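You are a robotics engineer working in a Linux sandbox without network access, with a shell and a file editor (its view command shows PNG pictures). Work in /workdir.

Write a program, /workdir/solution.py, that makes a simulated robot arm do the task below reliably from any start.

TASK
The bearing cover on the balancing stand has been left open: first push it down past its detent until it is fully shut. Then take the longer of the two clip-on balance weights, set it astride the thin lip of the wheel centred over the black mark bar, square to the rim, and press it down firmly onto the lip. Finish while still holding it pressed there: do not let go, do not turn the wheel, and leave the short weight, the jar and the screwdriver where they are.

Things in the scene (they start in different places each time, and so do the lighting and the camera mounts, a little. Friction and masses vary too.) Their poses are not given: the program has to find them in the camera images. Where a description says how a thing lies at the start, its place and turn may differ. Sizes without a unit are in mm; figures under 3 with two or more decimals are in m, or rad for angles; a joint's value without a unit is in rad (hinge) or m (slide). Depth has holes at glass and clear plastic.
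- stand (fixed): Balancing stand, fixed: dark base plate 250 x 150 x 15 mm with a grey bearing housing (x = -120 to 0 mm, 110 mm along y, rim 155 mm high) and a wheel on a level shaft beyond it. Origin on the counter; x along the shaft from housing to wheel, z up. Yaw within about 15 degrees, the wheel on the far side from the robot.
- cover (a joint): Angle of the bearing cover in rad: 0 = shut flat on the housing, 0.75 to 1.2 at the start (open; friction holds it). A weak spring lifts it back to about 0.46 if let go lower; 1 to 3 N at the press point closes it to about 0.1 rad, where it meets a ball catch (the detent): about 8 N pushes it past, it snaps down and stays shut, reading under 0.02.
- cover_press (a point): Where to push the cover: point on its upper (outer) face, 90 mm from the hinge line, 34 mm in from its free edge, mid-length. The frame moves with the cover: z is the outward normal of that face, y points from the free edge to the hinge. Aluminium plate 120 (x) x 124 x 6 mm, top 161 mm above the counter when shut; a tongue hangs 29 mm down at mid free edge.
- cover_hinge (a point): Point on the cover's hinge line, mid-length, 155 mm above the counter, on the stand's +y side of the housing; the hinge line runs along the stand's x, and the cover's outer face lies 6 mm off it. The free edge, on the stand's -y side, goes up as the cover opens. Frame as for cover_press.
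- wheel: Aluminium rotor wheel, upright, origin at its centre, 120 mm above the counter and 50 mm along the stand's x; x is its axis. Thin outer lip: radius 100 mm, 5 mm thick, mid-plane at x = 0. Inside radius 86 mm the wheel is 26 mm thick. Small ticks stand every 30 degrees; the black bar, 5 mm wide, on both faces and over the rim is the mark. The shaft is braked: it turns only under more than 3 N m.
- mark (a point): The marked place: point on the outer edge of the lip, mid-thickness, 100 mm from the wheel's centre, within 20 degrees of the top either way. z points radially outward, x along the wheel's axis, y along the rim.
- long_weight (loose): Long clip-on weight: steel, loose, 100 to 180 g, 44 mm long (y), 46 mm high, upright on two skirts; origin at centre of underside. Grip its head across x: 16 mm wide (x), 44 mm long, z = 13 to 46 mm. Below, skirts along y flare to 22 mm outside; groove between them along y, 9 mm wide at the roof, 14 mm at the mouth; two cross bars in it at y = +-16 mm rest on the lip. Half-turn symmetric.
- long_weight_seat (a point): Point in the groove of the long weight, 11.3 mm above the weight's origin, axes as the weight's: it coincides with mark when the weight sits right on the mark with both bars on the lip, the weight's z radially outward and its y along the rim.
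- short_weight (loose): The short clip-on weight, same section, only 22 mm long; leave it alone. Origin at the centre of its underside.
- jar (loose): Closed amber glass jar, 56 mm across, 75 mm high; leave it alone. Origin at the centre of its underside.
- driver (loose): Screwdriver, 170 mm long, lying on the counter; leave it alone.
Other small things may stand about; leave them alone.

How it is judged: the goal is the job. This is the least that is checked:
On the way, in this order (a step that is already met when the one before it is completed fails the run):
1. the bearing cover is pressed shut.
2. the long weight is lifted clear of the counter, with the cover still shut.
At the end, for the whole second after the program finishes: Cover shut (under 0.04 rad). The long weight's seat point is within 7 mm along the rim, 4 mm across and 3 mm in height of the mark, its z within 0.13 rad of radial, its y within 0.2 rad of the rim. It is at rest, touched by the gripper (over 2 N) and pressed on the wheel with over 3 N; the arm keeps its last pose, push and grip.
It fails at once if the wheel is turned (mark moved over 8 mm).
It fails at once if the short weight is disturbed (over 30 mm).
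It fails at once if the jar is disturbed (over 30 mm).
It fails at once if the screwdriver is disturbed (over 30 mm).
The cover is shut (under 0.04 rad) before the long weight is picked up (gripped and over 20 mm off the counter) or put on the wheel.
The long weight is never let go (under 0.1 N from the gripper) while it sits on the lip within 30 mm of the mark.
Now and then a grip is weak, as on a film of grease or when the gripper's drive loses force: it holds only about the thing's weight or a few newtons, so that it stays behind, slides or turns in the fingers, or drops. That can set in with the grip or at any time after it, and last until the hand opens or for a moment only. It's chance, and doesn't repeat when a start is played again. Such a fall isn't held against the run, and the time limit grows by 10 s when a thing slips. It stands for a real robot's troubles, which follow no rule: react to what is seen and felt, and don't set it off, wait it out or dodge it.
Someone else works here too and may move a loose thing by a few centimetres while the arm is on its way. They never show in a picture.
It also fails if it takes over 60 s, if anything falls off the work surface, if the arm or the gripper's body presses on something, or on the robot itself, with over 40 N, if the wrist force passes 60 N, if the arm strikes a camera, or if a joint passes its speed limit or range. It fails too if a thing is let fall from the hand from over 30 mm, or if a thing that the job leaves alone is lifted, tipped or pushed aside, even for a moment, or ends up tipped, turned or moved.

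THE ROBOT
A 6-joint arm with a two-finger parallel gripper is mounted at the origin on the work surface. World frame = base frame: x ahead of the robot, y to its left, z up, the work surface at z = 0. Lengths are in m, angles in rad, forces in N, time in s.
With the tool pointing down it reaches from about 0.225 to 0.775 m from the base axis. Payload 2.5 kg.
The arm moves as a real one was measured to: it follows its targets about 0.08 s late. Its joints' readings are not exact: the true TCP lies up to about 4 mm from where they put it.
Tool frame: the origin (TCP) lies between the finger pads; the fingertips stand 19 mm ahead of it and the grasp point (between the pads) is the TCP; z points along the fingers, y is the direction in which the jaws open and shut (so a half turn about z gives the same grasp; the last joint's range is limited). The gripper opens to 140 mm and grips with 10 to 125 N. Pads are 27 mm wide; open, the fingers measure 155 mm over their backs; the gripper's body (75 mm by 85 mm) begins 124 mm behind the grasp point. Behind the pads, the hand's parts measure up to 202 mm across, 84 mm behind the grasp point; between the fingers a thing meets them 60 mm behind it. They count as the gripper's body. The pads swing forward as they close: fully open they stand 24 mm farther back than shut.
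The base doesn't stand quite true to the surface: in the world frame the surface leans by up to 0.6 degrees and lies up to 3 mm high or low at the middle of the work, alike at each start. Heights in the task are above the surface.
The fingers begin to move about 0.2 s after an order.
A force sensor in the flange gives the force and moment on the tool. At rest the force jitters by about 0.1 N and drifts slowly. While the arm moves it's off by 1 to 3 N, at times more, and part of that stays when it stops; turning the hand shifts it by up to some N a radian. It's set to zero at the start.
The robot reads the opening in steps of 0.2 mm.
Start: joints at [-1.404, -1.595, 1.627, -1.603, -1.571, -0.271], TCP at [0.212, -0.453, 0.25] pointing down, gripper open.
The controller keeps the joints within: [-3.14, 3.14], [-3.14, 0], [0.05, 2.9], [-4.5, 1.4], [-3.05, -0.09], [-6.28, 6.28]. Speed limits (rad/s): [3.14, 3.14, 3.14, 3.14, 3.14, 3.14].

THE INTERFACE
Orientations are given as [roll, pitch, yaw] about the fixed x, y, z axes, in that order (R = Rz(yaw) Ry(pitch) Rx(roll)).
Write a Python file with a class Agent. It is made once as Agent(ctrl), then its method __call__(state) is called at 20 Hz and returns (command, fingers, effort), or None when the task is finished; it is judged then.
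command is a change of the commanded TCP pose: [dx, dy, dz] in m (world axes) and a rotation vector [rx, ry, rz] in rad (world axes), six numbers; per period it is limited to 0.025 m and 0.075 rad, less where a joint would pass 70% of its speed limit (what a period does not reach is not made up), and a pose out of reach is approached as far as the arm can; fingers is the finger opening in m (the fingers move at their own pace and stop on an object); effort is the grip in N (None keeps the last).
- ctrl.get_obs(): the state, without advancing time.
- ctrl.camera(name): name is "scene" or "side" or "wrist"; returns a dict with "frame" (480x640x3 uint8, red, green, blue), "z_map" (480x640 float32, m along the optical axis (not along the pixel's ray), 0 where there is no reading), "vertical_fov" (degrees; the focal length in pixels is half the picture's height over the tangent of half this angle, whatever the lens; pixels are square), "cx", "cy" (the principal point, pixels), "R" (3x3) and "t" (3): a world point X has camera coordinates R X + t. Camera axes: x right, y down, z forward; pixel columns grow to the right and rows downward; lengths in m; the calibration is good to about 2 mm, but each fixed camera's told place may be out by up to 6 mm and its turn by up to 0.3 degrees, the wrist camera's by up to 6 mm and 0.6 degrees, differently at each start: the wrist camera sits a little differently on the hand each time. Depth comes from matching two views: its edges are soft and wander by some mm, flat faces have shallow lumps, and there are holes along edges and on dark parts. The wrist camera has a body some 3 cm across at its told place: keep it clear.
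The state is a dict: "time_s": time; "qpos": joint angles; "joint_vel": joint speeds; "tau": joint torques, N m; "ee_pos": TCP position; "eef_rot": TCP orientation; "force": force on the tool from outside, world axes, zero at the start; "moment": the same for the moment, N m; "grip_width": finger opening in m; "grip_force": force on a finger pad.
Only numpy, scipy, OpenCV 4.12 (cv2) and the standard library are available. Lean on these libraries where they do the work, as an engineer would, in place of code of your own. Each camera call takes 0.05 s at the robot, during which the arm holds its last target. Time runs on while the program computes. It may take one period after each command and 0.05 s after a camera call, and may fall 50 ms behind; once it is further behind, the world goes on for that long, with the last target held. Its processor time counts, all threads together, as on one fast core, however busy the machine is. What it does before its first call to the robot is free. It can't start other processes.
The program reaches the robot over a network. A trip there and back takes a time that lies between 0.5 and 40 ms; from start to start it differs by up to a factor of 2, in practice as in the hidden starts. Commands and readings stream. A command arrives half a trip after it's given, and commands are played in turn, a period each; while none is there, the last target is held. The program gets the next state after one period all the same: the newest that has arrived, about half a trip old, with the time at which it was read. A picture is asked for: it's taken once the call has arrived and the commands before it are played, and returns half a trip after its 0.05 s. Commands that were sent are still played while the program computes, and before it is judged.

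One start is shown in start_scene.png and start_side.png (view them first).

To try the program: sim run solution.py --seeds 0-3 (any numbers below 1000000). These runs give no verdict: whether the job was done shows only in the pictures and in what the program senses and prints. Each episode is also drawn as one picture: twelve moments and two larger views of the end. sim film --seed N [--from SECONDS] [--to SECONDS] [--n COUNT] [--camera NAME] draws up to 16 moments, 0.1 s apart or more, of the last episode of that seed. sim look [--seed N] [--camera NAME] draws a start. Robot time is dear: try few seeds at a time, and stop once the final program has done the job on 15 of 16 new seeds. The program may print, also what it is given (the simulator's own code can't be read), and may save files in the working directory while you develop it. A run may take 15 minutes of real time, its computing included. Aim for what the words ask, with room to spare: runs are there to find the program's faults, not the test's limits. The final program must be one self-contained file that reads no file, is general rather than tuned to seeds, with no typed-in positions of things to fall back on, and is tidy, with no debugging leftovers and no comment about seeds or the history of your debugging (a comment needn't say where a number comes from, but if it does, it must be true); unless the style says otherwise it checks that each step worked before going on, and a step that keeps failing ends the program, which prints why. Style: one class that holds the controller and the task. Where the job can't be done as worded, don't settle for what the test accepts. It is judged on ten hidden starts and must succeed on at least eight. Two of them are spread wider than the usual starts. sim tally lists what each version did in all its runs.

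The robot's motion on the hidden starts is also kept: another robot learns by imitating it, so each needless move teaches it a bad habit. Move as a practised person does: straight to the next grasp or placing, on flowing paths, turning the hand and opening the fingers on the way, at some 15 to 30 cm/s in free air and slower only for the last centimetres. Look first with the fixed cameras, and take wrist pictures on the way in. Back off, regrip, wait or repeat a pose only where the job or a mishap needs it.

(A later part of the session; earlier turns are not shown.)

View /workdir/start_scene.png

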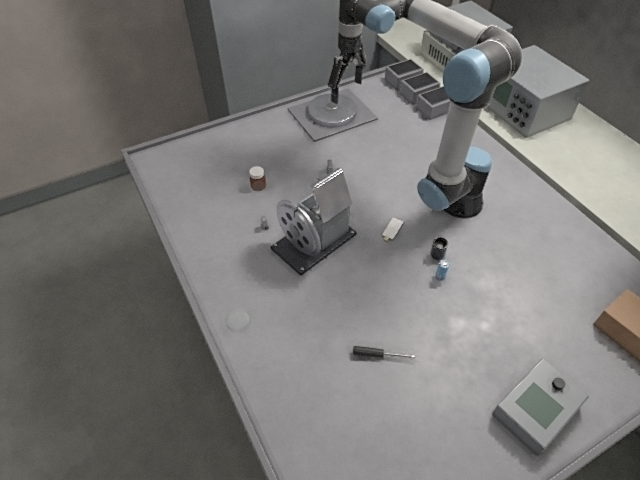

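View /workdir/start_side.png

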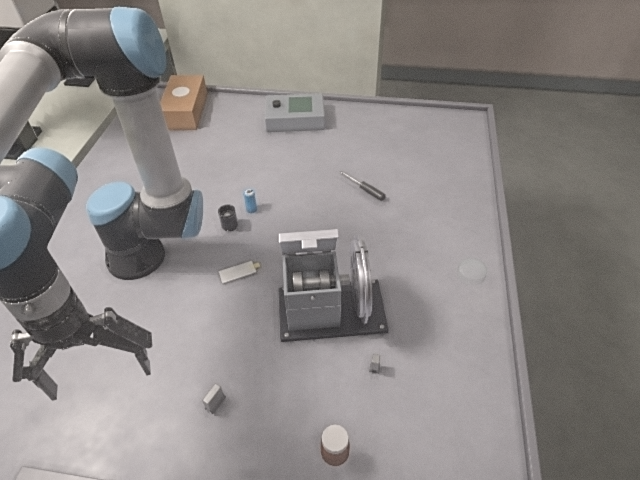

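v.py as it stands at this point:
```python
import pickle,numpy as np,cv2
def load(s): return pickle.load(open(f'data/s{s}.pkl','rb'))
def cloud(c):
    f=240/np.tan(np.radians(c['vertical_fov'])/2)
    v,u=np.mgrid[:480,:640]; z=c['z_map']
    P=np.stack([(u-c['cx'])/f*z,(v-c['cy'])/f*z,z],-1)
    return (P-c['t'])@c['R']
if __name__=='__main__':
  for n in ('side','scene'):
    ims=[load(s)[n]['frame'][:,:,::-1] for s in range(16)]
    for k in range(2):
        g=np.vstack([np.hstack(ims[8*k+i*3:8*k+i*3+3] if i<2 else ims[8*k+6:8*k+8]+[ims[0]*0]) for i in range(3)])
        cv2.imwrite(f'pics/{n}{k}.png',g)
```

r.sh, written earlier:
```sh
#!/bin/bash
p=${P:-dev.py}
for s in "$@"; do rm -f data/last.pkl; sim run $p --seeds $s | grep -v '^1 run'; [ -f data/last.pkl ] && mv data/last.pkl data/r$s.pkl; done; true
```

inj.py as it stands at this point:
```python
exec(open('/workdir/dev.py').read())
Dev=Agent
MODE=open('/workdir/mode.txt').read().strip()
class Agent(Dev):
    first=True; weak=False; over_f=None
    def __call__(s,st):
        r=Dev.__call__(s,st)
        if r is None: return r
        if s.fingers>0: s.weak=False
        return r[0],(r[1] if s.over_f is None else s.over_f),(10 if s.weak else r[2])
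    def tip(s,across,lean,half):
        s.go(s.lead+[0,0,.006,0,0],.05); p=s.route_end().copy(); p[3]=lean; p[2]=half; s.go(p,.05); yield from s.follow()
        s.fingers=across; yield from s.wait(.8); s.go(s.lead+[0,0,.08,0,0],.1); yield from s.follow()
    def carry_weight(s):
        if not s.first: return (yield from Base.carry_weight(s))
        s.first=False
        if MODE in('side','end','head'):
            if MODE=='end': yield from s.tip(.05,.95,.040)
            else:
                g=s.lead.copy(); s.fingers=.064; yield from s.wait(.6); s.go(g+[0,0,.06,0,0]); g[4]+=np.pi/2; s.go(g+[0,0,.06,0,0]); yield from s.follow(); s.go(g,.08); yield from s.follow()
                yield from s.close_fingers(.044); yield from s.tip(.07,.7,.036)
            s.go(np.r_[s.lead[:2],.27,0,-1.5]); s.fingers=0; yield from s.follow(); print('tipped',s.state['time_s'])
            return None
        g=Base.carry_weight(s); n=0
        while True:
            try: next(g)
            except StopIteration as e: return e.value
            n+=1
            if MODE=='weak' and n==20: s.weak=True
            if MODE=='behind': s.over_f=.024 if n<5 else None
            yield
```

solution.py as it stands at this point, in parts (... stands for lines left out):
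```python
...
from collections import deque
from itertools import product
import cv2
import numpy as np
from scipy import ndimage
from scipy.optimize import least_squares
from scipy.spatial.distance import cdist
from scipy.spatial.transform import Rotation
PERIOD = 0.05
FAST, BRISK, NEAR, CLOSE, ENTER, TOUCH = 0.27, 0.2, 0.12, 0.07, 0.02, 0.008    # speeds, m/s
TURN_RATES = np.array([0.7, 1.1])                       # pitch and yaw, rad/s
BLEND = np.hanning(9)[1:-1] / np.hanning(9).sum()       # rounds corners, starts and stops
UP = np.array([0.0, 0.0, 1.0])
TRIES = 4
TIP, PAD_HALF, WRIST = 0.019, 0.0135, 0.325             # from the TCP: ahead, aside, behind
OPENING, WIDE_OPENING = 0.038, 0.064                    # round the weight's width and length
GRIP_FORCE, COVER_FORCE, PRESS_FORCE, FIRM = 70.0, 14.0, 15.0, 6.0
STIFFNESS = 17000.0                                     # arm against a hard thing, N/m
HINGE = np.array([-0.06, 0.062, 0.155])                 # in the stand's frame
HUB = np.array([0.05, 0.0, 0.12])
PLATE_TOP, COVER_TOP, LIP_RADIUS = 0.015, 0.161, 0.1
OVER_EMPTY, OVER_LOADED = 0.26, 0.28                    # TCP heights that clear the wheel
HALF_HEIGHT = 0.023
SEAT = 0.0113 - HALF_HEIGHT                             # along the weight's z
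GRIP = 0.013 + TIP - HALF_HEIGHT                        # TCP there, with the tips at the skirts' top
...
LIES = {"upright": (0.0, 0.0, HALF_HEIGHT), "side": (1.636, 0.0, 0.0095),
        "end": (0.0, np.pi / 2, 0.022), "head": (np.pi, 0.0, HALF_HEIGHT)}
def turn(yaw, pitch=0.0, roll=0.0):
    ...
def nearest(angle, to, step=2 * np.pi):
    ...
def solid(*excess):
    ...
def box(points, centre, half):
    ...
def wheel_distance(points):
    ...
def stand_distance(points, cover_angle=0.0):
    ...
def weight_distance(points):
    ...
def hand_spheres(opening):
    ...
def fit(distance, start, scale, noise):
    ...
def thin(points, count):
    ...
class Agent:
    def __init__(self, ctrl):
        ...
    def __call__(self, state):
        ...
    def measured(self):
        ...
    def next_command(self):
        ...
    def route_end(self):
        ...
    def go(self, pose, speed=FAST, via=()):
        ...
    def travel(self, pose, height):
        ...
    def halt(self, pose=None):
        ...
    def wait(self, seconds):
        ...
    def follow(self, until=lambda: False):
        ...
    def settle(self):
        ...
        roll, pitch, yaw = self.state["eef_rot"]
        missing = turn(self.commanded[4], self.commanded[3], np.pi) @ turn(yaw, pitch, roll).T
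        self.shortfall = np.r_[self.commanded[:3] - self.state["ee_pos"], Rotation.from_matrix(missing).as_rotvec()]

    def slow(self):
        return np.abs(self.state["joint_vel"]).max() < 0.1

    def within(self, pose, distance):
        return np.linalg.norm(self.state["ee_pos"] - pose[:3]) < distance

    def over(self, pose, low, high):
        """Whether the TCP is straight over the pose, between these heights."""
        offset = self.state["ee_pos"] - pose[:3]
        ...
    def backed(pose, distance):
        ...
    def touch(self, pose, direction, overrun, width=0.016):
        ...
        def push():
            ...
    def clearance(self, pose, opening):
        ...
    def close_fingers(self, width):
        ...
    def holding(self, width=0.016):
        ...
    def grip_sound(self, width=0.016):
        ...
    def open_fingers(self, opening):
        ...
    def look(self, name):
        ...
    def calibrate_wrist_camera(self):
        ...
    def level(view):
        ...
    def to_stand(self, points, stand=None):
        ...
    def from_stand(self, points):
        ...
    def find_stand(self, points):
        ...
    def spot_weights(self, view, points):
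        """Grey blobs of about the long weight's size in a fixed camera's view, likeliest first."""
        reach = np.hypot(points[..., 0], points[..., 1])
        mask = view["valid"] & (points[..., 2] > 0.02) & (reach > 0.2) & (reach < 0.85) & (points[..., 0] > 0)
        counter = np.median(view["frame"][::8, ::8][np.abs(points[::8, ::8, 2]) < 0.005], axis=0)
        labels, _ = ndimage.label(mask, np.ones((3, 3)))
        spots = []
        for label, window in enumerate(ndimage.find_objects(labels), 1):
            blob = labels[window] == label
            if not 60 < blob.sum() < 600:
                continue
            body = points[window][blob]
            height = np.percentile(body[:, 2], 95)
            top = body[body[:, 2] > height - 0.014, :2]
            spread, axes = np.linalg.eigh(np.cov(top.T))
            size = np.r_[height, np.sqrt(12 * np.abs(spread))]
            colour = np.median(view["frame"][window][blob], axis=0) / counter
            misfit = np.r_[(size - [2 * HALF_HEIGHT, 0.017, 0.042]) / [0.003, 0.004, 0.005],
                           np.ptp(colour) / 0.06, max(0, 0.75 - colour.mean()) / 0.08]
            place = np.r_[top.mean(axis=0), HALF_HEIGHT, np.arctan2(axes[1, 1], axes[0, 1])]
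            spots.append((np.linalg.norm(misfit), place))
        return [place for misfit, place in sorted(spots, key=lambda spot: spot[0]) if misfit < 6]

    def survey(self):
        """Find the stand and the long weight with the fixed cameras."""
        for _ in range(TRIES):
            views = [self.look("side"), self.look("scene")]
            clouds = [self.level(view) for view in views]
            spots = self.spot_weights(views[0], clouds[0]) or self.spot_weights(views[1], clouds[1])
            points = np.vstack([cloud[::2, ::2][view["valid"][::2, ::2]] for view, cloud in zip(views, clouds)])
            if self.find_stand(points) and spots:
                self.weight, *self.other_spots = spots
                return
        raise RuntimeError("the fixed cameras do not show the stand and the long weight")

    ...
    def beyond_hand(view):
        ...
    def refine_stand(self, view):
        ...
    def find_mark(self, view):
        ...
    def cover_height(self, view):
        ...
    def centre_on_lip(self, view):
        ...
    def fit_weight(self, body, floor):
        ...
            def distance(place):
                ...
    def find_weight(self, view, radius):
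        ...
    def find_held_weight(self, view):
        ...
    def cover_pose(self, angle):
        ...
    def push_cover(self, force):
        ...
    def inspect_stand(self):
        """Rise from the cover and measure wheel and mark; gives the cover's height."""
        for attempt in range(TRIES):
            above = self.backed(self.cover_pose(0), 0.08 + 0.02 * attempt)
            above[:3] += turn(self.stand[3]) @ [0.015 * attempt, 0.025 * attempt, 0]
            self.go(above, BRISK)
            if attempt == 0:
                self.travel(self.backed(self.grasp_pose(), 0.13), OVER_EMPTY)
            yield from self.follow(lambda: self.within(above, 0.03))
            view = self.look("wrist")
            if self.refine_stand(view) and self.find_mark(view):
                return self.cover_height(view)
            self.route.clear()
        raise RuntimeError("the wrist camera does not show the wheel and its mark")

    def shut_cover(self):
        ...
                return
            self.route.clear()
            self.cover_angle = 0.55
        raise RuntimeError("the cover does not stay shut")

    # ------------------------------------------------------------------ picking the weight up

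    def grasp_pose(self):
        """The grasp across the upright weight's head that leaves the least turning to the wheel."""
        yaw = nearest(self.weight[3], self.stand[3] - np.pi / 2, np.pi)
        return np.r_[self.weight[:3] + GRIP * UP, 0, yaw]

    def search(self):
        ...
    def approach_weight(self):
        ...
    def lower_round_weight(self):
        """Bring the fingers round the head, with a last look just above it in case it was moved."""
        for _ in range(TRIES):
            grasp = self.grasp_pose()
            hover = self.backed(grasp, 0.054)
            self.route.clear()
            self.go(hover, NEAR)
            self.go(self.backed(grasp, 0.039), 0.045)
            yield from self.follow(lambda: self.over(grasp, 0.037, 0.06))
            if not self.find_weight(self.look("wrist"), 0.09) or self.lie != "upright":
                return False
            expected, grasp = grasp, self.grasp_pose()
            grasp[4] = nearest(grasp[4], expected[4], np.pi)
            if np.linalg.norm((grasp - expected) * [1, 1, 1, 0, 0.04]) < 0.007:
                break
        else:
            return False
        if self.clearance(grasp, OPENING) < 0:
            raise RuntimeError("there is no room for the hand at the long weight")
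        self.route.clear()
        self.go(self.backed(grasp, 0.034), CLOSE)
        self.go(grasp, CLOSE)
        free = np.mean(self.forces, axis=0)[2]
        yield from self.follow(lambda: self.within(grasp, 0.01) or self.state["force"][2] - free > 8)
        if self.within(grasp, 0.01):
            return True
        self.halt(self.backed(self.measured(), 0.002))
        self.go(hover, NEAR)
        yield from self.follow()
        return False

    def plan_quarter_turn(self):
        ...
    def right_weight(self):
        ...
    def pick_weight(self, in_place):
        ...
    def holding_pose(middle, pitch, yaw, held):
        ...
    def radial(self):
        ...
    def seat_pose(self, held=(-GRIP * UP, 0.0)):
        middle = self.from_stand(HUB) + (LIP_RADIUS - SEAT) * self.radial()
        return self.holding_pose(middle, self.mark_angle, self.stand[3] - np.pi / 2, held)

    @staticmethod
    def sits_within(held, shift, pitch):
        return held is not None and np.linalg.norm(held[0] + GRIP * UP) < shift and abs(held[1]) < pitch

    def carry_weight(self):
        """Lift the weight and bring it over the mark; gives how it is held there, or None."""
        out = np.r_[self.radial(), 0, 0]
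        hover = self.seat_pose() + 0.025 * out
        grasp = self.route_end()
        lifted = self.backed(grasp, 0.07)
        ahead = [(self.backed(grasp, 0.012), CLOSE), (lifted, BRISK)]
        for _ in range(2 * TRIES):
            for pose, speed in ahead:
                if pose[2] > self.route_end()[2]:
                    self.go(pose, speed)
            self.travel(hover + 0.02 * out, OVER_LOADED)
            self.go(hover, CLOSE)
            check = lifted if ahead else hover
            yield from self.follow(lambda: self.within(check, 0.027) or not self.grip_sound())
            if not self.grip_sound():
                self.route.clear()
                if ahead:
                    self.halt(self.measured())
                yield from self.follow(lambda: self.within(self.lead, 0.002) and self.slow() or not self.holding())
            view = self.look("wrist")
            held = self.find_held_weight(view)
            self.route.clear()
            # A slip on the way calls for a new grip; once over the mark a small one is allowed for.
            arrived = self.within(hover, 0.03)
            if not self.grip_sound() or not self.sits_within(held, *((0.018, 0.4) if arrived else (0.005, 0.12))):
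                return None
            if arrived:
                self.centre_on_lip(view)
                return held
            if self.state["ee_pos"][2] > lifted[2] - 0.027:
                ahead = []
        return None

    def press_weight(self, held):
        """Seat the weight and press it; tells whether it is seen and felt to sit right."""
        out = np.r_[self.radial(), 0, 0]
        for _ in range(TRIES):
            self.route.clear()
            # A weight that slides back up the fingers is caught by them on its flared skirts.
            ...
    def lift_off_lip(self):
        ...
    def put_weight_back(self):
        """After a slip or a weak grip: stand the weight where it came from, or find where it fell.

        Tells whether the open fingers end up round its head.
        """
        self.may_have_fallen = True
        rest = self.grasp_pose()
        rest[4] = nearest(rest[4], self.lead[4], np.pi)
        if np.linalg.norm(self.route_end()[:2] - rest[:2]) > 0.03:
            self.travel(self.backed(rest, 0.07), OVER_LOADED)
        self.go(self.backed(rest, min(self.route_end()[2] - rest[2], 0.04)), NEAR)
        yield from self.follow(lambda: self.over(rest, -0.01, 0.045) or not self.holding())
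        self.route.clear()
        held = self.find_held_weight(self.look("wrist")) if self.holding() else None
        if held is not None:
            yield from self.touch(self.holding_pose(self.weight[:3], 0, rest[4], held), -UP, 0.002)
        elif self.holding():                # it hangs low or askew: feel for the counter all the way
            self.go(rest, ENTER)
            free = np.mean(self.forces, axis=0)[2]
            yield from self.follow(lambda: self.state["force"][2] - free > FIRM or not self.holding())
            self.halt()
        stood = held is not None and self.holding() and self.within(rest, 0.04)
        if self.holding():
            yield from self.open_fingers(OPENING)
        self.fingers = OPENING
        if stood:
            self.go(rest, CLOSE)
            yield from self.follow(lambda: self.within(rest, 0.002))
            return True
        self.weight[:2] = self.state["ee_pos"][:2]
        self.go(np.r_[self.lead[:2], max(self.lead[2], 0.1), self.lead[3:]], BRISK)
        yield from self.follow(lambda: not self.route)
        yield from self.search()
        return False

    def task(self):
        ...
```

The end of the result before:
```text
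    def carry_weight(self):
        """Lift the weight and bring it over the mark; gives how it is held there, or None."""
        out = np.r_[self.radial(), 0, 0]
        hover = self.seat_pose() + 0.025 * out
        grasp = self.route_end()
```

```bash
cd /workdir; cat > e4.py <<'E'
exec(open('ed.py').read())
repfn('carry_weight','''
    def carry_weight(self):
        """Lift the weight and bring it over the mark; gives how it is held there, or None.

        It is looked at after the lift, on arrival, and whenever the grip is felt to falter.
        """
        out = np.r_[self.radial(), 0, 0]
        hover = self.seat_pose() + 0.025 * out
        lifted = self.backed(self.route_end(), 0.07)
        for _ in range(2 * TRIES):
            lifting = self.state["ee_pos"][2] < lifted[2] - 0.03
            if lifting:
                self.go(self.backed(self.route_end(), 0.012), CLOSE)
                self.go(lifted, BRISK)
            self.travel(hover + 0.02 * out, OVER_LOADED)
            self.go(hover, CLOSE)
            check = lifted if lifting else hover
            yield from self.follow(lambda: self.within(check, 0.027) or not self.grip_sound())
            self.route.clear()
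            if not self.grip_sound():
                if lifting:
                    self.halt(self.measured())
                yield from self.follow(lambda: np.abs(self.state["joint_vel"]).max() < 0.1 or not self.holding())
            view = self.look("wrist")
            held = self.find_held_weight(view)
            # A slip on the way calls for a new grip; once over the mark a small one is allowed for.
            arrived = self.within(hover, 0.03)
            shift, pitch = (0.018, 0.4) if arrived else (0.005, 0.12)
            if not (self.grip_sound() and self.sits_within(held, shift, pitch)):
                return None
            if arrived:
                self.centre_on_lip(view)
                return held
        return None
''')
i=s.index('    def slow'); j=s.index('    def within'); s=s[:i]+s[j:]
save()
s=open('inj.py').read()
s=s.replace("        r=Dev.__call__(s,st)\n","        if s.weak: st=dict(st,grip_force=10.)\n        r=Dev.__call__(s,st)\n").replace("(10 if s.weak else r[2])","r[2]")
s=s.replace("if MODE=='weak' and n==20: s.weak=True","if MODE=='weak' and n==25: s.weak=True\n            if MODE=='blip': s.weak=n in (20,21,22)\n            if MODE=='early' and n==5: s.weak=True")
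s=s.replace("""            s.go(np.r_[s.lead[:2],.27""","""            s.go(np.r_[s.lead[:2],.27""")
open('inj.py','w').write(s)
E
python3 e4.py; echo end > mode.txt; P=inj.py ./r.sh 13; echo weak > mode.txt; P=inj.py ./r.sh 14; echo early > mode.txt; P=inj.py ./r.sh 15; echo blip > mode.txt; P=inj.py ./r.sh 16
```

```text
seed 13: ran (40.27 s)
  peaks (forces smoothed over 0.04 s; joint_speed as a share of its limit): {'wrist_N': 32.69, 'joint_speed': 0.51}; upsets: ['long_weight was moved 32 mm at 6.5 s']
  printed:
    5.49 cover_height (0.1637, 0.302, array([ 0.5212,  0.1277,  0.0005, -0.1232])) 0ms
    7.33 find_weight (np.True_, 'upright', array([ 0.4401, -0.2263,  0.0223,  6.238 ]), 968) 11ms
    10.16 find_weight (np.True_, 'upright', array([ 0.4394, -0.2249,  0.0223,  3.109 ]), 1) 8ms
    tipped 18.15
    The grip on the long weight gave way: taking a new one.
    18.70 find_weight (False, 'upright', array([ 0.4394, -0.2248,  0.0223,  3.109 ]), 1) 4ms
    19.53 find_weight (np.True_, 'end', array([ 0.4231, -0.2279,  0.0199,  2.9787]), 548) 20ms
    21.02 find_weight (np.True_, 'end', array([ 0.4258, -0.2262,  0.0207,  3.0836]), 575) 20ms
    30.45 find_weight (np.True_, 'upright', array([ 0.4249, -0.2268,  0.0222,  3.0405]), 762) 20ms
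    33.04 find_weight (np.True_, 'upright', array([ 0.4245, -0.2252,  0.0225,  6.208 ]), 490) 21ms
    34.92 find_held_weight (array([-0.6882,  0.    , -8.7349]), -0.007, 'grip', 69, 'F', array([ 5.4,  1.4, -0.1]), 'err', array([ 355.9, -102.4,  -49.8])) 8ms
    36.56 find_held_weight (array([-0.6664,  0.    , -8.7916]), -0.007, 'grip', 69, 'F', array([ 2.1,  0.6, -0.3]), 'err', array([ 8.2, -3. , 47.1])) 8ms
    38.64 find_held_weight (array([-0.499 ,  0.    , -8.7509]), -0.01, 'grip', 71, 'F', array([-2.2, -3.5, 11.8]), 'err', array([0.1, 0.4, 0.6])) 4ms
    The cover is shut and the long weight is held pressed on the mark.
seed 13 drawn, picture: /workdir/pics/film_39_13.png
seed 14: ran (19.32 s)
  peaks (forces smoothed over 0.04 s; joint_speed as a share of its limit): {'wrist_N': 23.41, 'joint_speed': 0.5}
  printed:
    5.71 cover_height (0.1626, 0.032, array([ 0.5487,  0.1088, -0.0007,  0.1794])) 4ms
    7.23 find_weight (np.True_, 'upright', array([ 0.5003, -0.2034,  0.0219,  0.1909]), 496) 8ms
    10.02 find_weight (np.True_, 'upright', array([ 0.5018, -0.2045,  0.0224,  0.171 ]), 1) 8ms
    11.79 find_held_weight (array([ -0.0799,   0.    , -10.2293]), -0.008, 'grip', 28, 'F', array([-0.1,  0.6, -3.1]), 'err', array([ 302. , -152.1, -192.3])) 4ms
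    The grip on the long weight gave way: taking a new one.
    11.79 find_held_weight (array([ -0.0537,   0.    , -10.1505]), -0.011, 'grip', 28, 'F', array([-0.1,  0.6, -3.1]), 'err', array([ 302. , -152.1, -192.2])) 10ms
    13.93 find_held_weight (array([ 0.211 ,  0.    , -8.9604]), -0.01, 'grip', 69, 'F', array([-0.3,  0.9, -1.8]), 'err', array([ 300.4, -151.8, -149. ])) 4ms
    15.56 find_held_weight (array([-0.2085,  0.    , -9.0258]), -0.013, 'grip', 69, 'F', array([ 1.1,  0.2, -0.7]), 'err', array([14.6, -7.6, 43.8])) 4ms
    17.73 find_held_weight (array([ 0.08  ,  0.    , -8.9372]), -0.017, 'grip', 71, 'F', array([-2.3, -0. , 11.1]), 'err', array([0.2, 0.2, 0.5])) 4ms
    The cover is shut and the long weight is held pressed on the mark.
seed 14 drawn, picture: /workdir/pics/film_40_14.png
seed 15: ran (18.57 s)
  peaks (forces smoothed over 0.04 s; joint_speed as a share of its limit): {'wrist_N': 24.04, 'joint_speed': 0.33}
  printed:
    5.83 cover_height (0.1624, -0.253, array([ 0.5171,  0.1535,  0.0035, -0.228 ])) 3ms
    7.91 find_weight (np.True_, 'upright', array([ 0.6388, -0.3111,  0.0217,  0.7984]), 26) 4ms
    8.64 find_weight (np.True_, 'upright', array([ 0.638 , -0.312 ,  0.0219,  3.9688]), 10) 8ms
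    10.07 find_held_weight (array([ -0.6212,   0.    , -11.5637]), -0.001, 'grip', 10, 'F', array([ 1.5, -1.9, -1.6]), 'err', array([ 390.6,  172.8, -312.3])) 4ms
    The grip on the long weight gave way: taking a new one.
    10.07 find_held_weight (array([ -0.5608,   0.    , -15.9404]), -0.001, 'grip', 10, 'F', array([ 1.5, -1.9, -1.6]), 'err', array([ 390.7,  172.8, -316.6])) 8ms
    12.72 find_held_weight (array([-0.5786,  0.    , -9.055 ]), -0.005, 'grip', 69, 'F', array([ 2.6, -2.6, -0.8]), 'err', array([ 401.5,  172.6, -265.1])) 4ms
    14.85 find_held_weight (array([-0.5463,  0.    , -9.0128]), -0.002, 'grip', 69, 'F', array([ 1.5, -0.5, -1.3]), 'err', array([17.3,  6.9, 39.4])) 4ms
    16.98 find_held_weight (array([-0.7104,  0.    , -8.9818]), -0.005, 'grip', 71, 'F', array([-1.2,  1.7, 11.5]), 'err', array([-0.3,  0.1,  0.3])) 4ms
    The cover is shut and the long weight is held pressed on the mark.
seed 15 drawn, picture: /workdir/pics/film_41_15.png
seed 16: ran (15.81 s)
  peaks (forces smoothed over 0.04 s; joint_speed as a share of its limit): {'wrist_N': 27.12, 'joint_speed': 0.4}; upsets: ['long_weight was moved 20 mm at 6.8 s']
  printed:
    5.85 cover_height (0.1636, -0.335, array([ 0.4622,  0.1128,  0.0018, -0.078 ])) 4ms
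    7.44 find_weight (np.True_, 'upright', array([ 0.5835, -0.2232,  0.0216,  2.4937]), 291) 8ms
    8.19 find_weight (np.True_, 'upright', array([ 0.5843, -0.2228,  0.0219,  2.5066]), 2) 8ms
    9.98 find_held_weight (array([ 1.2882,  0.    , -8.9363]), 0.01, 'grip', 69, 'F', array([ 2.6,  0.8, -2.2]), 'err', array([ 294.4,   97.6, -266.3])) 8ms
    10.88 find_held_weight (array([ 1.4463,  0.    , -8.9619]), 0.006, 'grip', 69, 'F', array([0.1, 0.6, 0.2]), 'err', array([ 236. ,   70.9, -116.9])) 8ms
    12.32 find_held_weight (array([ 1.3331,  0.    , -8.9799]), 0.008, 'grip', 69, 'F', array([-3. ,  1.2,  0.9]), 'err', array([22.9,  5.7, 40.2])) 8ms
    14.17 find_held_weight (array([ 1.2666,  0.    , -8.8419]), 0.009, 'grip', 71, 'F', array([-3.5,  3.7, 13. ]), 'err', array([-0. ,  0.2,  0.9])) 7ms
    The cover is shut and the long weight is held pressed on the mark.
seed 16 drawn, picture: /workdir/pics/film_42_16.png
```

```bash
cd /workdir; cat > e5.py <<'E'
exec(open('ed.py').read())
repfn('grasp_pose','''
    def grasp_pose(self, yaw=None):
        """The grasp across the upright weight's head nearest to a yaw, by default that at the wheel."""
        yaw = self.stand[3] - np.pi / 2 if yaw is None else yaw
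        return np.r_[self.weight[:3] + GRIP * UP, 0, nearest(self.weight[3], yaw, np.pi)]
''')
rep('''            grasp = self.grasp_pose()
            hover''','''            grasp = self.grasp_pose(self.lead[4])
            hover''')
rep('''            expected, grasp = grasp, self.grasp_pose()
            grasp[4] = nearest(grasp[4], expected[4], np.pi)
''','''            expected, grasp = grasp, self.grasp_pose(grasp[4])
''')
rep('''        rest = self.grasp_pose()
        rest[4] = nearest(rest[4], self.lead[4], np.pi)
''','''        rest = self.grasp_pose(self.lead[4])
''')
rep("return [place for misfit, place in sorted(spots, key=lambda spot: spot[0]) if misfit < 6]","return [spot for spot in spots if spot[0] < 12]")
rep("in a fixed camera's view, likeliest first.","in a fixed camera's view: (misfit, place).")
rep('''            spots = self.spot_weights(views[0], clouds[0]) or self.spot_weights(views[1], clouds[1])
''','''            spots = self.spot_weights(views[0], clouds[0])
            # The scene camera is farther off, so its blobs count for less.
            spots += [(misfit + 3, place) for misfit, place in self.spot_weights(views[1], clouds[1])]
''')
rep("self.weight, *self.other_spots = spots","self.weight, *self.other_spots = [place for _, place in sorted(spots, key=lambda s: s[0])[:5]]")
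save()
E
python3 e5.py; cat > p5.py <<'E'
from v import load
from solution import *
import solution,time
np.set_printoptions(precision=3,suppress=True,linewidth=170)
class C:
    def camera(s,n): return s.d[n]
f0=solution.fit
def f(*a):
    r=f0(*a); print('   share %.2f'%r[1],r[0],end=''); return r
solution.fit=f
for s in range(16):
    c=C(); c.d=load(s); a=Agent(c); a.state=c.d['st']; t=time.time(); a.calibrate_wrist_camera(); a.survey(); print(s,a.weight,'%.2fs'%(time.time()-t))
    for n in('side','scene'):
        v=a.look(n); print('      ',n,[(round(float(m),1),(p[:2]*1e3).round().tolist()) for m,p in sorted(a.spot_weights(v,a.level(v)),key=lambda x:x[0])[:3]])
E
python3 p5.py
```

```text
   share 0.74 [ 0.542 -0.048 -0.215  1.062]0 [ 0.477 -0.224  0.023 -2.76 ] 0.08s
       side [(2.3, [477.0, -224.0]), (3.8, [651.0, -276.0]), (8.4, [610.0, -121.0])]
       scene [(7.7, [517.0, 324.0]), (11.3, [506.0, -437.0])]
   share 0.77 [0.564 0.041 0.239 0.845]1 [ 0.395 -0.366  0.023 -2.417] 0.06s
       side [(0.8, [395.0, -366.0]), (4.0, [581.0, -270.0]), (8.4, [467.0, 405.0])]
       scene [(2.8, [392.0, -366.0]), (8.3, [262.0, 226.0]), (8.8, [213.0, 151.0])]
   share 0.69 [ 0.473  0.137 -0.18   1.031]2 [ 0.468 -0.4    0.023  2.373] 0.06s
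       side [(1.4, [468.0, -400.0]), (3.1, [646.0, -284.0]), (4.5, [140.0, -562.0])]
       scene [(4.1, [461.0, -390.0]), (8.3, [501.0, 416.0]), (8.3, [225.0, 161.0])]
   share 0.72 [0.587 0.09  0.074 0.741]3 [ 0.488 -0.226  0.023 -2.642] 0.06s
       side [(1.6, [488.0, -226.0]), (4.4, [456.0, -306.0]), (7.4, [442.0, -111.0])]
       scene [(3.4, [493.0, -226.0]), (7.6, [529.0, 343.0]), (7.8, [258.0, 218.0])]
   share 0.74 [ 0.599  0.106 -0.202  1.025]4 [ 0.558 -0.335  0.023  3.035] 0.06s
       side [(1.7, [558.0, -335.0]), (2.9, [629.0, -295.0]), (6.4, [482.0, -128.0])]
       scene [(3.2, [557.0, -329.0]), (7.1, [535.0, 414.0]), (11.3, [532.0, -405.0])]
   share 0.76 [ 0.636 -0.005 -0.113  0.699]5 [ 0.519 -0.221  0.023  2.695] 0.07s
       side [(0.6, [519.0, -221.0]), (4.3, [627.0, -297.0]), (7.5, [485.0, 346.0])]
       scene [(7.1, [483.0, 360.0]), (9.0, [628.0, -479.0])]
   share 0.76 [ 0.55   0.148 -0.06   1.123]6 [ 0.569 -0.222  0.023 -3.057] 0.06s
       side [(1.1, [569.0, -222.0]), (4.0, [473.0, -314.0]), (4.8, [131.0, -562.0])]
       scene [(2.4, [478.0, -316.0]), (4.7, [574.0, -225.0]), (5.4, [451.0, -108.0])]
   share 0.74 [ 0.504  0.009 -0.115  0.853]7 [ 0.624 -0.288  0.023  1.622] 0.07s
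       side [(1.9, [624.0, -288.0]), (3.2, [359.0, -225.0]), (9.2, [215.0, 146.0])]
       scene [(3.8, [625.0, -285.0]), (8.1, [576.0, 383.0]), (9.4, [567.0, -448.0])]
   share 0.73 [0.575 0.067 0.137 1.091]8 [ 0.566 -0.274  0.023  1.369] 0.06s
       side [(1.5, [566.0, -274.0]), (3.5, [423.0, -271.0]), (6.4, [438.0, -115.0])]
       scene [(2.6, [419.0, -272.0]), (8.4, [264.0, 224.0]), (8.9, [215.0, 145.0])]
   share 0.71 [0.559 0.07  0.132 1.021]9 [ 0.613 -0.202  0.023  2.02 ] 0.07s
       side [(1.0, [613.0, -202.0]), (4.0, [473.0, -268.0]), (4.0, [123.0, -561.0])]
       scene [(1.3, [614.0, -200.0]), (8.1, [537.0, 409.0]), (9.9, [568.0, -473.0])]
   share 0.73 [ 0.621 -0.022 -0.187  0.951]10 [ 0.538 -0.34   0.023  1.151] 0.07s
       side [(0.7, [538.0, -340.0]), (3.6, [412.0, -264.0]), (7.7, [212.0, 155.0])]
       scene [(4.6, [536.0, -344.0]), (7.6, [269.0, 230.0]), (8.1, [564.0, 319.0])]
   share 0.73 [ 0.523  0.011 -0.256  0.76 ]11 [ 0.483 -0.218  0.023  2.533] 0.07s
       side [(1.0, [483.0, -218.0]), (3.5, [577.0, -314.0]), (8.6, [268.0, 214.0])]
       scene [(3.8, [482.0, -196.0]), (9.4, [603.0, -478.0]), (11.9, [560.0, 391.0])]
   share 0.79 [ 0.422  0.239 -0.162  0.851]12 [ 0.646 -0.232  0.023 -2.357] 0.07s
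       side [(0.5, [646.0, -232.0]), (3.4, [479.0, -122.0]), (3.6, [445.0, -310.0])]
       scene [(3.0, [648.0, -238.0]), (4.8, [436.0, -113.0]), (10.2, [518.0, -443.0])]
   share 0.71 [ 0.522  0.131 -0.132  0.755]13 [ 0.458 -0.204  0.023  3.013] 0.06s
       side [(1.1, [458.0, -204.0]), (3.8, [628.0, -244.0]), (5.8, [436.0, -111.0])]
       scene [(3.8, [464.0, -190.0]), (9.3, [443.0, -100.0]), (10.0, [539.0, -449.0])]
   share 0.69 [0.551 0.116 0.182 1.006]14 [ 0.503 -0.205  0.023 -3.068] 0.05s
       side [(1.3, [503.0, -205.0]), (3.2, [419.0, -288.0]), (7.8, [212.0, 144.0])]
       scene [(2.5, [505.0, -195.0]), (6.2, [439.0, -94.0]), (7.1, [525.0, 405.0])]
   share 0.74 [ 0.516  0.156 -0.224  0.977]15 [ 0.637 -0.313  0.023  0.845] 0.05s
       side [(0.9, [637.0, -313.0]), (4.1, [430.0, -289.0]), (5.8, [485.0, -124.0])]
       scene [(2.4, [635.0, -301.0]), (6.7, [433.0, -98.0]), (7.3, [258.0, 229.0])]
```

```bash
cd /workdir; cat > e6.py <<'E'
exec(open('ed.py').read())
rep('''            size = np.r_[height, np.sqrt(12 * np.abs(spread))]
''','''            area = np.sum((view["z_map"][window][blob] / view["K"][0, 0]) ** 2)
            size = np.r_[height, np.sqrt(12 * np.abs(spread)), area]
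''')
rep("(size - [2 * HALF_HEIGHT, 0.017, 0.042]) / [0.003, 0.004, 0.005],","(size - [2 * HALF_HEIGHT, 0.017, 0.042, 0.0011]) / [0.003, 0.004, 0.005, 0.0002],")
save()
s=open('inj.py').read()
s=s.replace("    def carry_weight(s):","""    def press_weight(s,h):
        r=yield from Base.press_weight(s,h)
        if MODE=='lip' and not hasattr(s,'did'): s.did=1; return False
        return r
    def carry_weight(s):""")
s=s.replace("        if MODE in('side'","""        if MODE=='cover':
            p=s.cover_pose(0); p[2]=s.stand[2]+.161+.032; p[4]+=.4; s.go(s.backed(s.lead,.07)); s.travel(s.backed(p,.04),.28); yield from s.follow()
            yield from s.touch(p,-UP,.004); yield from s.open_fingers(.04); s.go(s.backed(s.lead,.09)); yield from s.follow(); s.fingers=0; yield from s.wait(.6); return None
        if MODE=='head':
            g=s.lead.copy(); s.fingers=.064; yield from s.wait(.6); s.go(g+[0,0,.06,0,0]); g[4]+=np.pi/2*(1 if g[4]<-1.57 else -1); s.go(g+[0,0,.06,-.0,0]); yield from s.follow()
            g[3]=-.85; g[2]-=.002; s.go(s.backed(g,.04)); s.go(g,.08); yield from s.follow(); yield from s.close_fingers(.044)
            s.go(g+[0,0,.025,0,0]); p=g.copy(); p[3]=1.15; p[2]=.036; s.go(p+[0,0,.02,0,0]); s.go(p,.03); yield from s.follow(); s.fingers=.07; yield from s.wait(.8)
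            s.go(s.lead+[0,0,.08,0,0]); s.go(np.r_[s.lead[:2],.27,0,-1.5]); yield from s.follow(lambda:not s.route); s.fingers=0; yield from s.wait(.6); return None
        if MODE in('side'""")
open('inj.py','w').write(s)
E
python3 e6.py; python3 p5.py | grep side | cut -c1-70; echo weak > mode.txt; P=inj.py ./r.sh 14; echo lip > mode.txt; P=inj.py ./r.sh 17; echo cover > mode.txt; P=inj.py ./r.sh 18
```

```text
       side [(2.3, [477.0, -224.0]), (5.0, [651.0, -276.0]), (8.9, [25
       side [(0.8, [395.0, -366.0]), (5.0, [581.0, -270.0]), (8.6, [46
       side [(1.8, [468.0, -400.0]), (4.2, [646.0, -284.0]), (5.4, [14
       side [(1.7, [488.0, -226.0]), (5.5, [456.0, -306.0]), (7.4, [44
       side [(1.8, [558.0, -335.0]), (3.7, [629.0, -295.0]), (7.2, [43
       side [(0.6, [519.0, -221.0]), (5.2, [627.0, -297.0]), (7.6, [48
       side [(1.2, [569.0, -222.0]), (4.9, [131.0, -562.0]), (5.1, [47
       side [(2.7, [624.0, -288.0]), (4.3, [359.0, -225.0]), (10.0, [2
       side [(1.5, [566.0, -274.0]), (4.5, [423.0, -271.0]), (6.4, [43
       side [(1.2, [613.0, -202.0]), (4.5, [437.0, -109.0]), (5.2, [47
       side [(0.8, [538.0, -340.0]), (4.9, [412.0, -264.0]), (8.2, [25
       side [(1.1, [483.0, -218.0]), (4.3, [577.0, -314.0]), (8.7, [26
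       side [(0.5, [646.0, -232.0]), (4.2, [445.0, -310.0]), (4.5, [47
       side [(1.1, [458.0, -204.0]), (5.2, [628.0, -244.0]), (5.8, [43
       side [(1.3, [503.0, -205.0]), (4.6, [419.0, -288.0]), (8.7, [43
       side [(0.9, [637.0, -313.0]), (5.2, [430.0, -289.0]), (6.8, [48
seed 14: ran (19.96 s)
  peaks (forces smoothed over 0.04 s; joint_speed as a share of its limit): {'wrist_N': 23.41, 'joint_speed': 0.5}
  printed:
    5.71 cover_height (0.1626, 0.032, array([ 0.5487,  0.1088, -0.0007,  0.1794])) 0ms
    7.23 find_weight (np.True_, 'upright', array([ 0.5003, -0.2034,  0.0219,  0.1909]), 496) 8ms
    7.97 find_weight (np.True_, 'upright', array([ 0.501 , -0.2035,  0.0223,  0.1518]), 10) 4ms
    9.74 find_held_weight (array([ 0.2195,  0.    , -8.7607]), 0.019, 'grip', 69, 'F', array([ 0.1,  0.5, -2.6]), 'err', array([ 299.6, -152.4, -148.9])) 4ms
    10.87 find_held_weight (array([ 0.492 ,  0.    , -8.8399]), 0.013, 'grip', 10, 'F', array([ 0.1,  0.4, -1.7]), 'err', array([159.2, -81.9,  15.8])) 4ms
    The grip on the long weight gave way: taking a new one.
    12.24 find_held_weight (array([ 0.6569,  0.    , -8.9269]), 0.008, 'grip', 10, 'F', array([ 0.5,  1.6, -2.4]), 'err', array([ 300.6, -152.9, -154.6])) 4ms
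    15.17 find_held_weight (array([ 0.352 ,  0.    , -8.5911]), 0.018, 'grip', 69, 'F', array([-0.2, -0.8, -1.6]), 'err', array([ 299.7, -152.4, -148.7])) 4ms
    16.79 find_held_weight (array([ 0.4719,  0.    , -8.9704]), 0.017, 'grip', 70, 'F', array([-0.3,  1.7, -1.1]), 'err', array([15.1, -7.5, 43.8])) 4ms
    18.37 find_held_weight (array([  0.2284,   0.    , -13.5902]), 0.019, 'grip', 77, 'F', array([-3.8, -0.7, 15.2]), 'err', array([-0. ,  0.4,  0.3])) 8ms
    The cover is shut and the long weight is held pressed on the mark.
seed 14 drawn, picture: /workdir/pics/film_43_14.png
seed 17: ran (26.34 s)
  peaks (forces smoothed over 0.04 s; joint_speed as a share of its limit): {'wrist_N': 25.02, 'joint_speed': 0.47}
  printed:
    5.68 cover_height (0.1636, -0.08, array([ 0.5501,  0.137 ,  0.0022, -0.0736])) 4ms
    7.47 find_weight (np.True_, 'upright', array([ 0.5175, -0.3026,  0.0221,  3.1147]), 22) 8ms
    8.20 find_weight (np.True_, 'upright', array([ 0.5178, -0.3023,  0.0223,  0.0133]), 4) 4ms
    9.99 find_held_weight (array([ 0.9084,  0.    , -8.9178]), 0.021, 'grip', 69, 'F', array([-2.1, -2.8, -0.3]), 'err', array([ 436.4,  -50. , -194.7])) 4ms
    12.03 find_held_weight (array([ 1.0076,  0.    , -9.0687]), 0.009, 'grip', 69, 'F', array([1.3, 0.4, 0.2]), 'err', array([14.6, -1.5, 41.8])) 4ms
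    13.91 find_held_weight (array([ 1.1666,  0.    , -8.9327]), 0.011, 'grip', 71, 'F', array([-1.7,  0.1, 11.5]), 'err', array([0.2, 0.2, 1. ])) 4ms
    14.94 find_held_weight (array([ 1.2213,  0.    , -8.9785]), 0.012, 'grip', 69, 'F', array([ 1.2,  0.8, -1.7]), 'err', array([ 0.2, -0.1, 15.7])) 4ms
    The grip on the long weight gave way: taking a new one.
    17.73 find_held_weight (array([ 1.2808,  0.    , -9.0597]), 0.018, 'grip', 69, 'F', array([ 2.9, -2.8, -2.1]), 'err', array([ 437.1,  -50. , -197.5])) 8ms
    20.66 find_held_weight (array([-0.2229,  0.    , -8.8633]), -0.002, 'grip', 69, 'F', array([ 2.8, -3. , -1.1]), 'err', array([ 435. ,  -49.7, -195.3])) 4ms
    22.69 find_held_weight (array([-0.5011,  0.    , -8.7775]), -0.003, 'grip', 69, 'F', array([ 2.3,  1.2, -0.3]), 'err', array([13.2, -1.5, 42.1])) 8ms
    24.73 find_held_weight (array([-0.1291,  0.    , -8.7886]), 0.003, 'grip', 71, 'F', array([-1.3,  0.8, 12.6]), 'err', array([0.3, 0.2, 0.5])) 4ms
    The cover is shut and the long weight is held pressed on the mark.
seed 17 drawn, picture: /workdir/pics/film_44_17.png
seed 18: ran (22.87 s)
  peaks (forces smoothed over 0.04 s; joint_speed as a share of its limit): {'wrist_N': 19.71, 'joint_speed': 0.3}; upsets: ['long_weight was moved 35 mm at 7.2 s']
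  printed:
    6.01 cover_height (0.1632, 0.037, array([ 0.6415,  0.0725,  0.0037, -0.2169])) 0ms
    7.53 find_weight (np.True_, 'upright', array([ 0.4916, -0.2425,  0.022 ,  0.4201]), 376) 8ms
    8.37 find_weight (np.True_, 'upright', array([ 0.4917, -0.2417,  0.0219,  3.5715]), 245) 8ms
    The grip on the long weight gave way: taking a new one.
    15.75 find_weight (np.True_, 'upright', array([0.5779, 0.0639, 0.1837, 1.7947]), 593) 20ms
    15.75 find_weight (np.True_, 'upright', array([0.5779, 0.0644, 0.1837, 1.7903]), 435) 16ms
    16.65 find_weight (np.True_, 'upright', array([0.5783, 0.064 , 0.1832, 4.9095]), 283) 20ms
    18.43 find_held_weight (array([ 0.4179,  0.    , -9.3124]), -0.001, 'grip', 70, 'F', array([-0.4, -0.2, -1.9]), 'err', array([  17.6, -109.8,    3.4])) 4ms
    19.07 find_held_weight (array([ 0.3076,  0.    , -9.4346]), -0.006, 'grip', 70, 'F', array([ 3.2,  0.2, -0.5]), 'err', array([  2.2, -12.5,  42.1])) 4ms
    21.29 find_held_weight (array([ 0.192 ,  0.    , -9.4576]), -0.001, 'grip', 71, 'F', array([-0.7,  1. , 11.8]), 'err', array([-0.2,  0.3,  0. ])) 8ms
    The cover is shut and the long weight is held pressed on the mark.
seed 18 drawn, picture: /workdir/pics/film_45_18.png
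```

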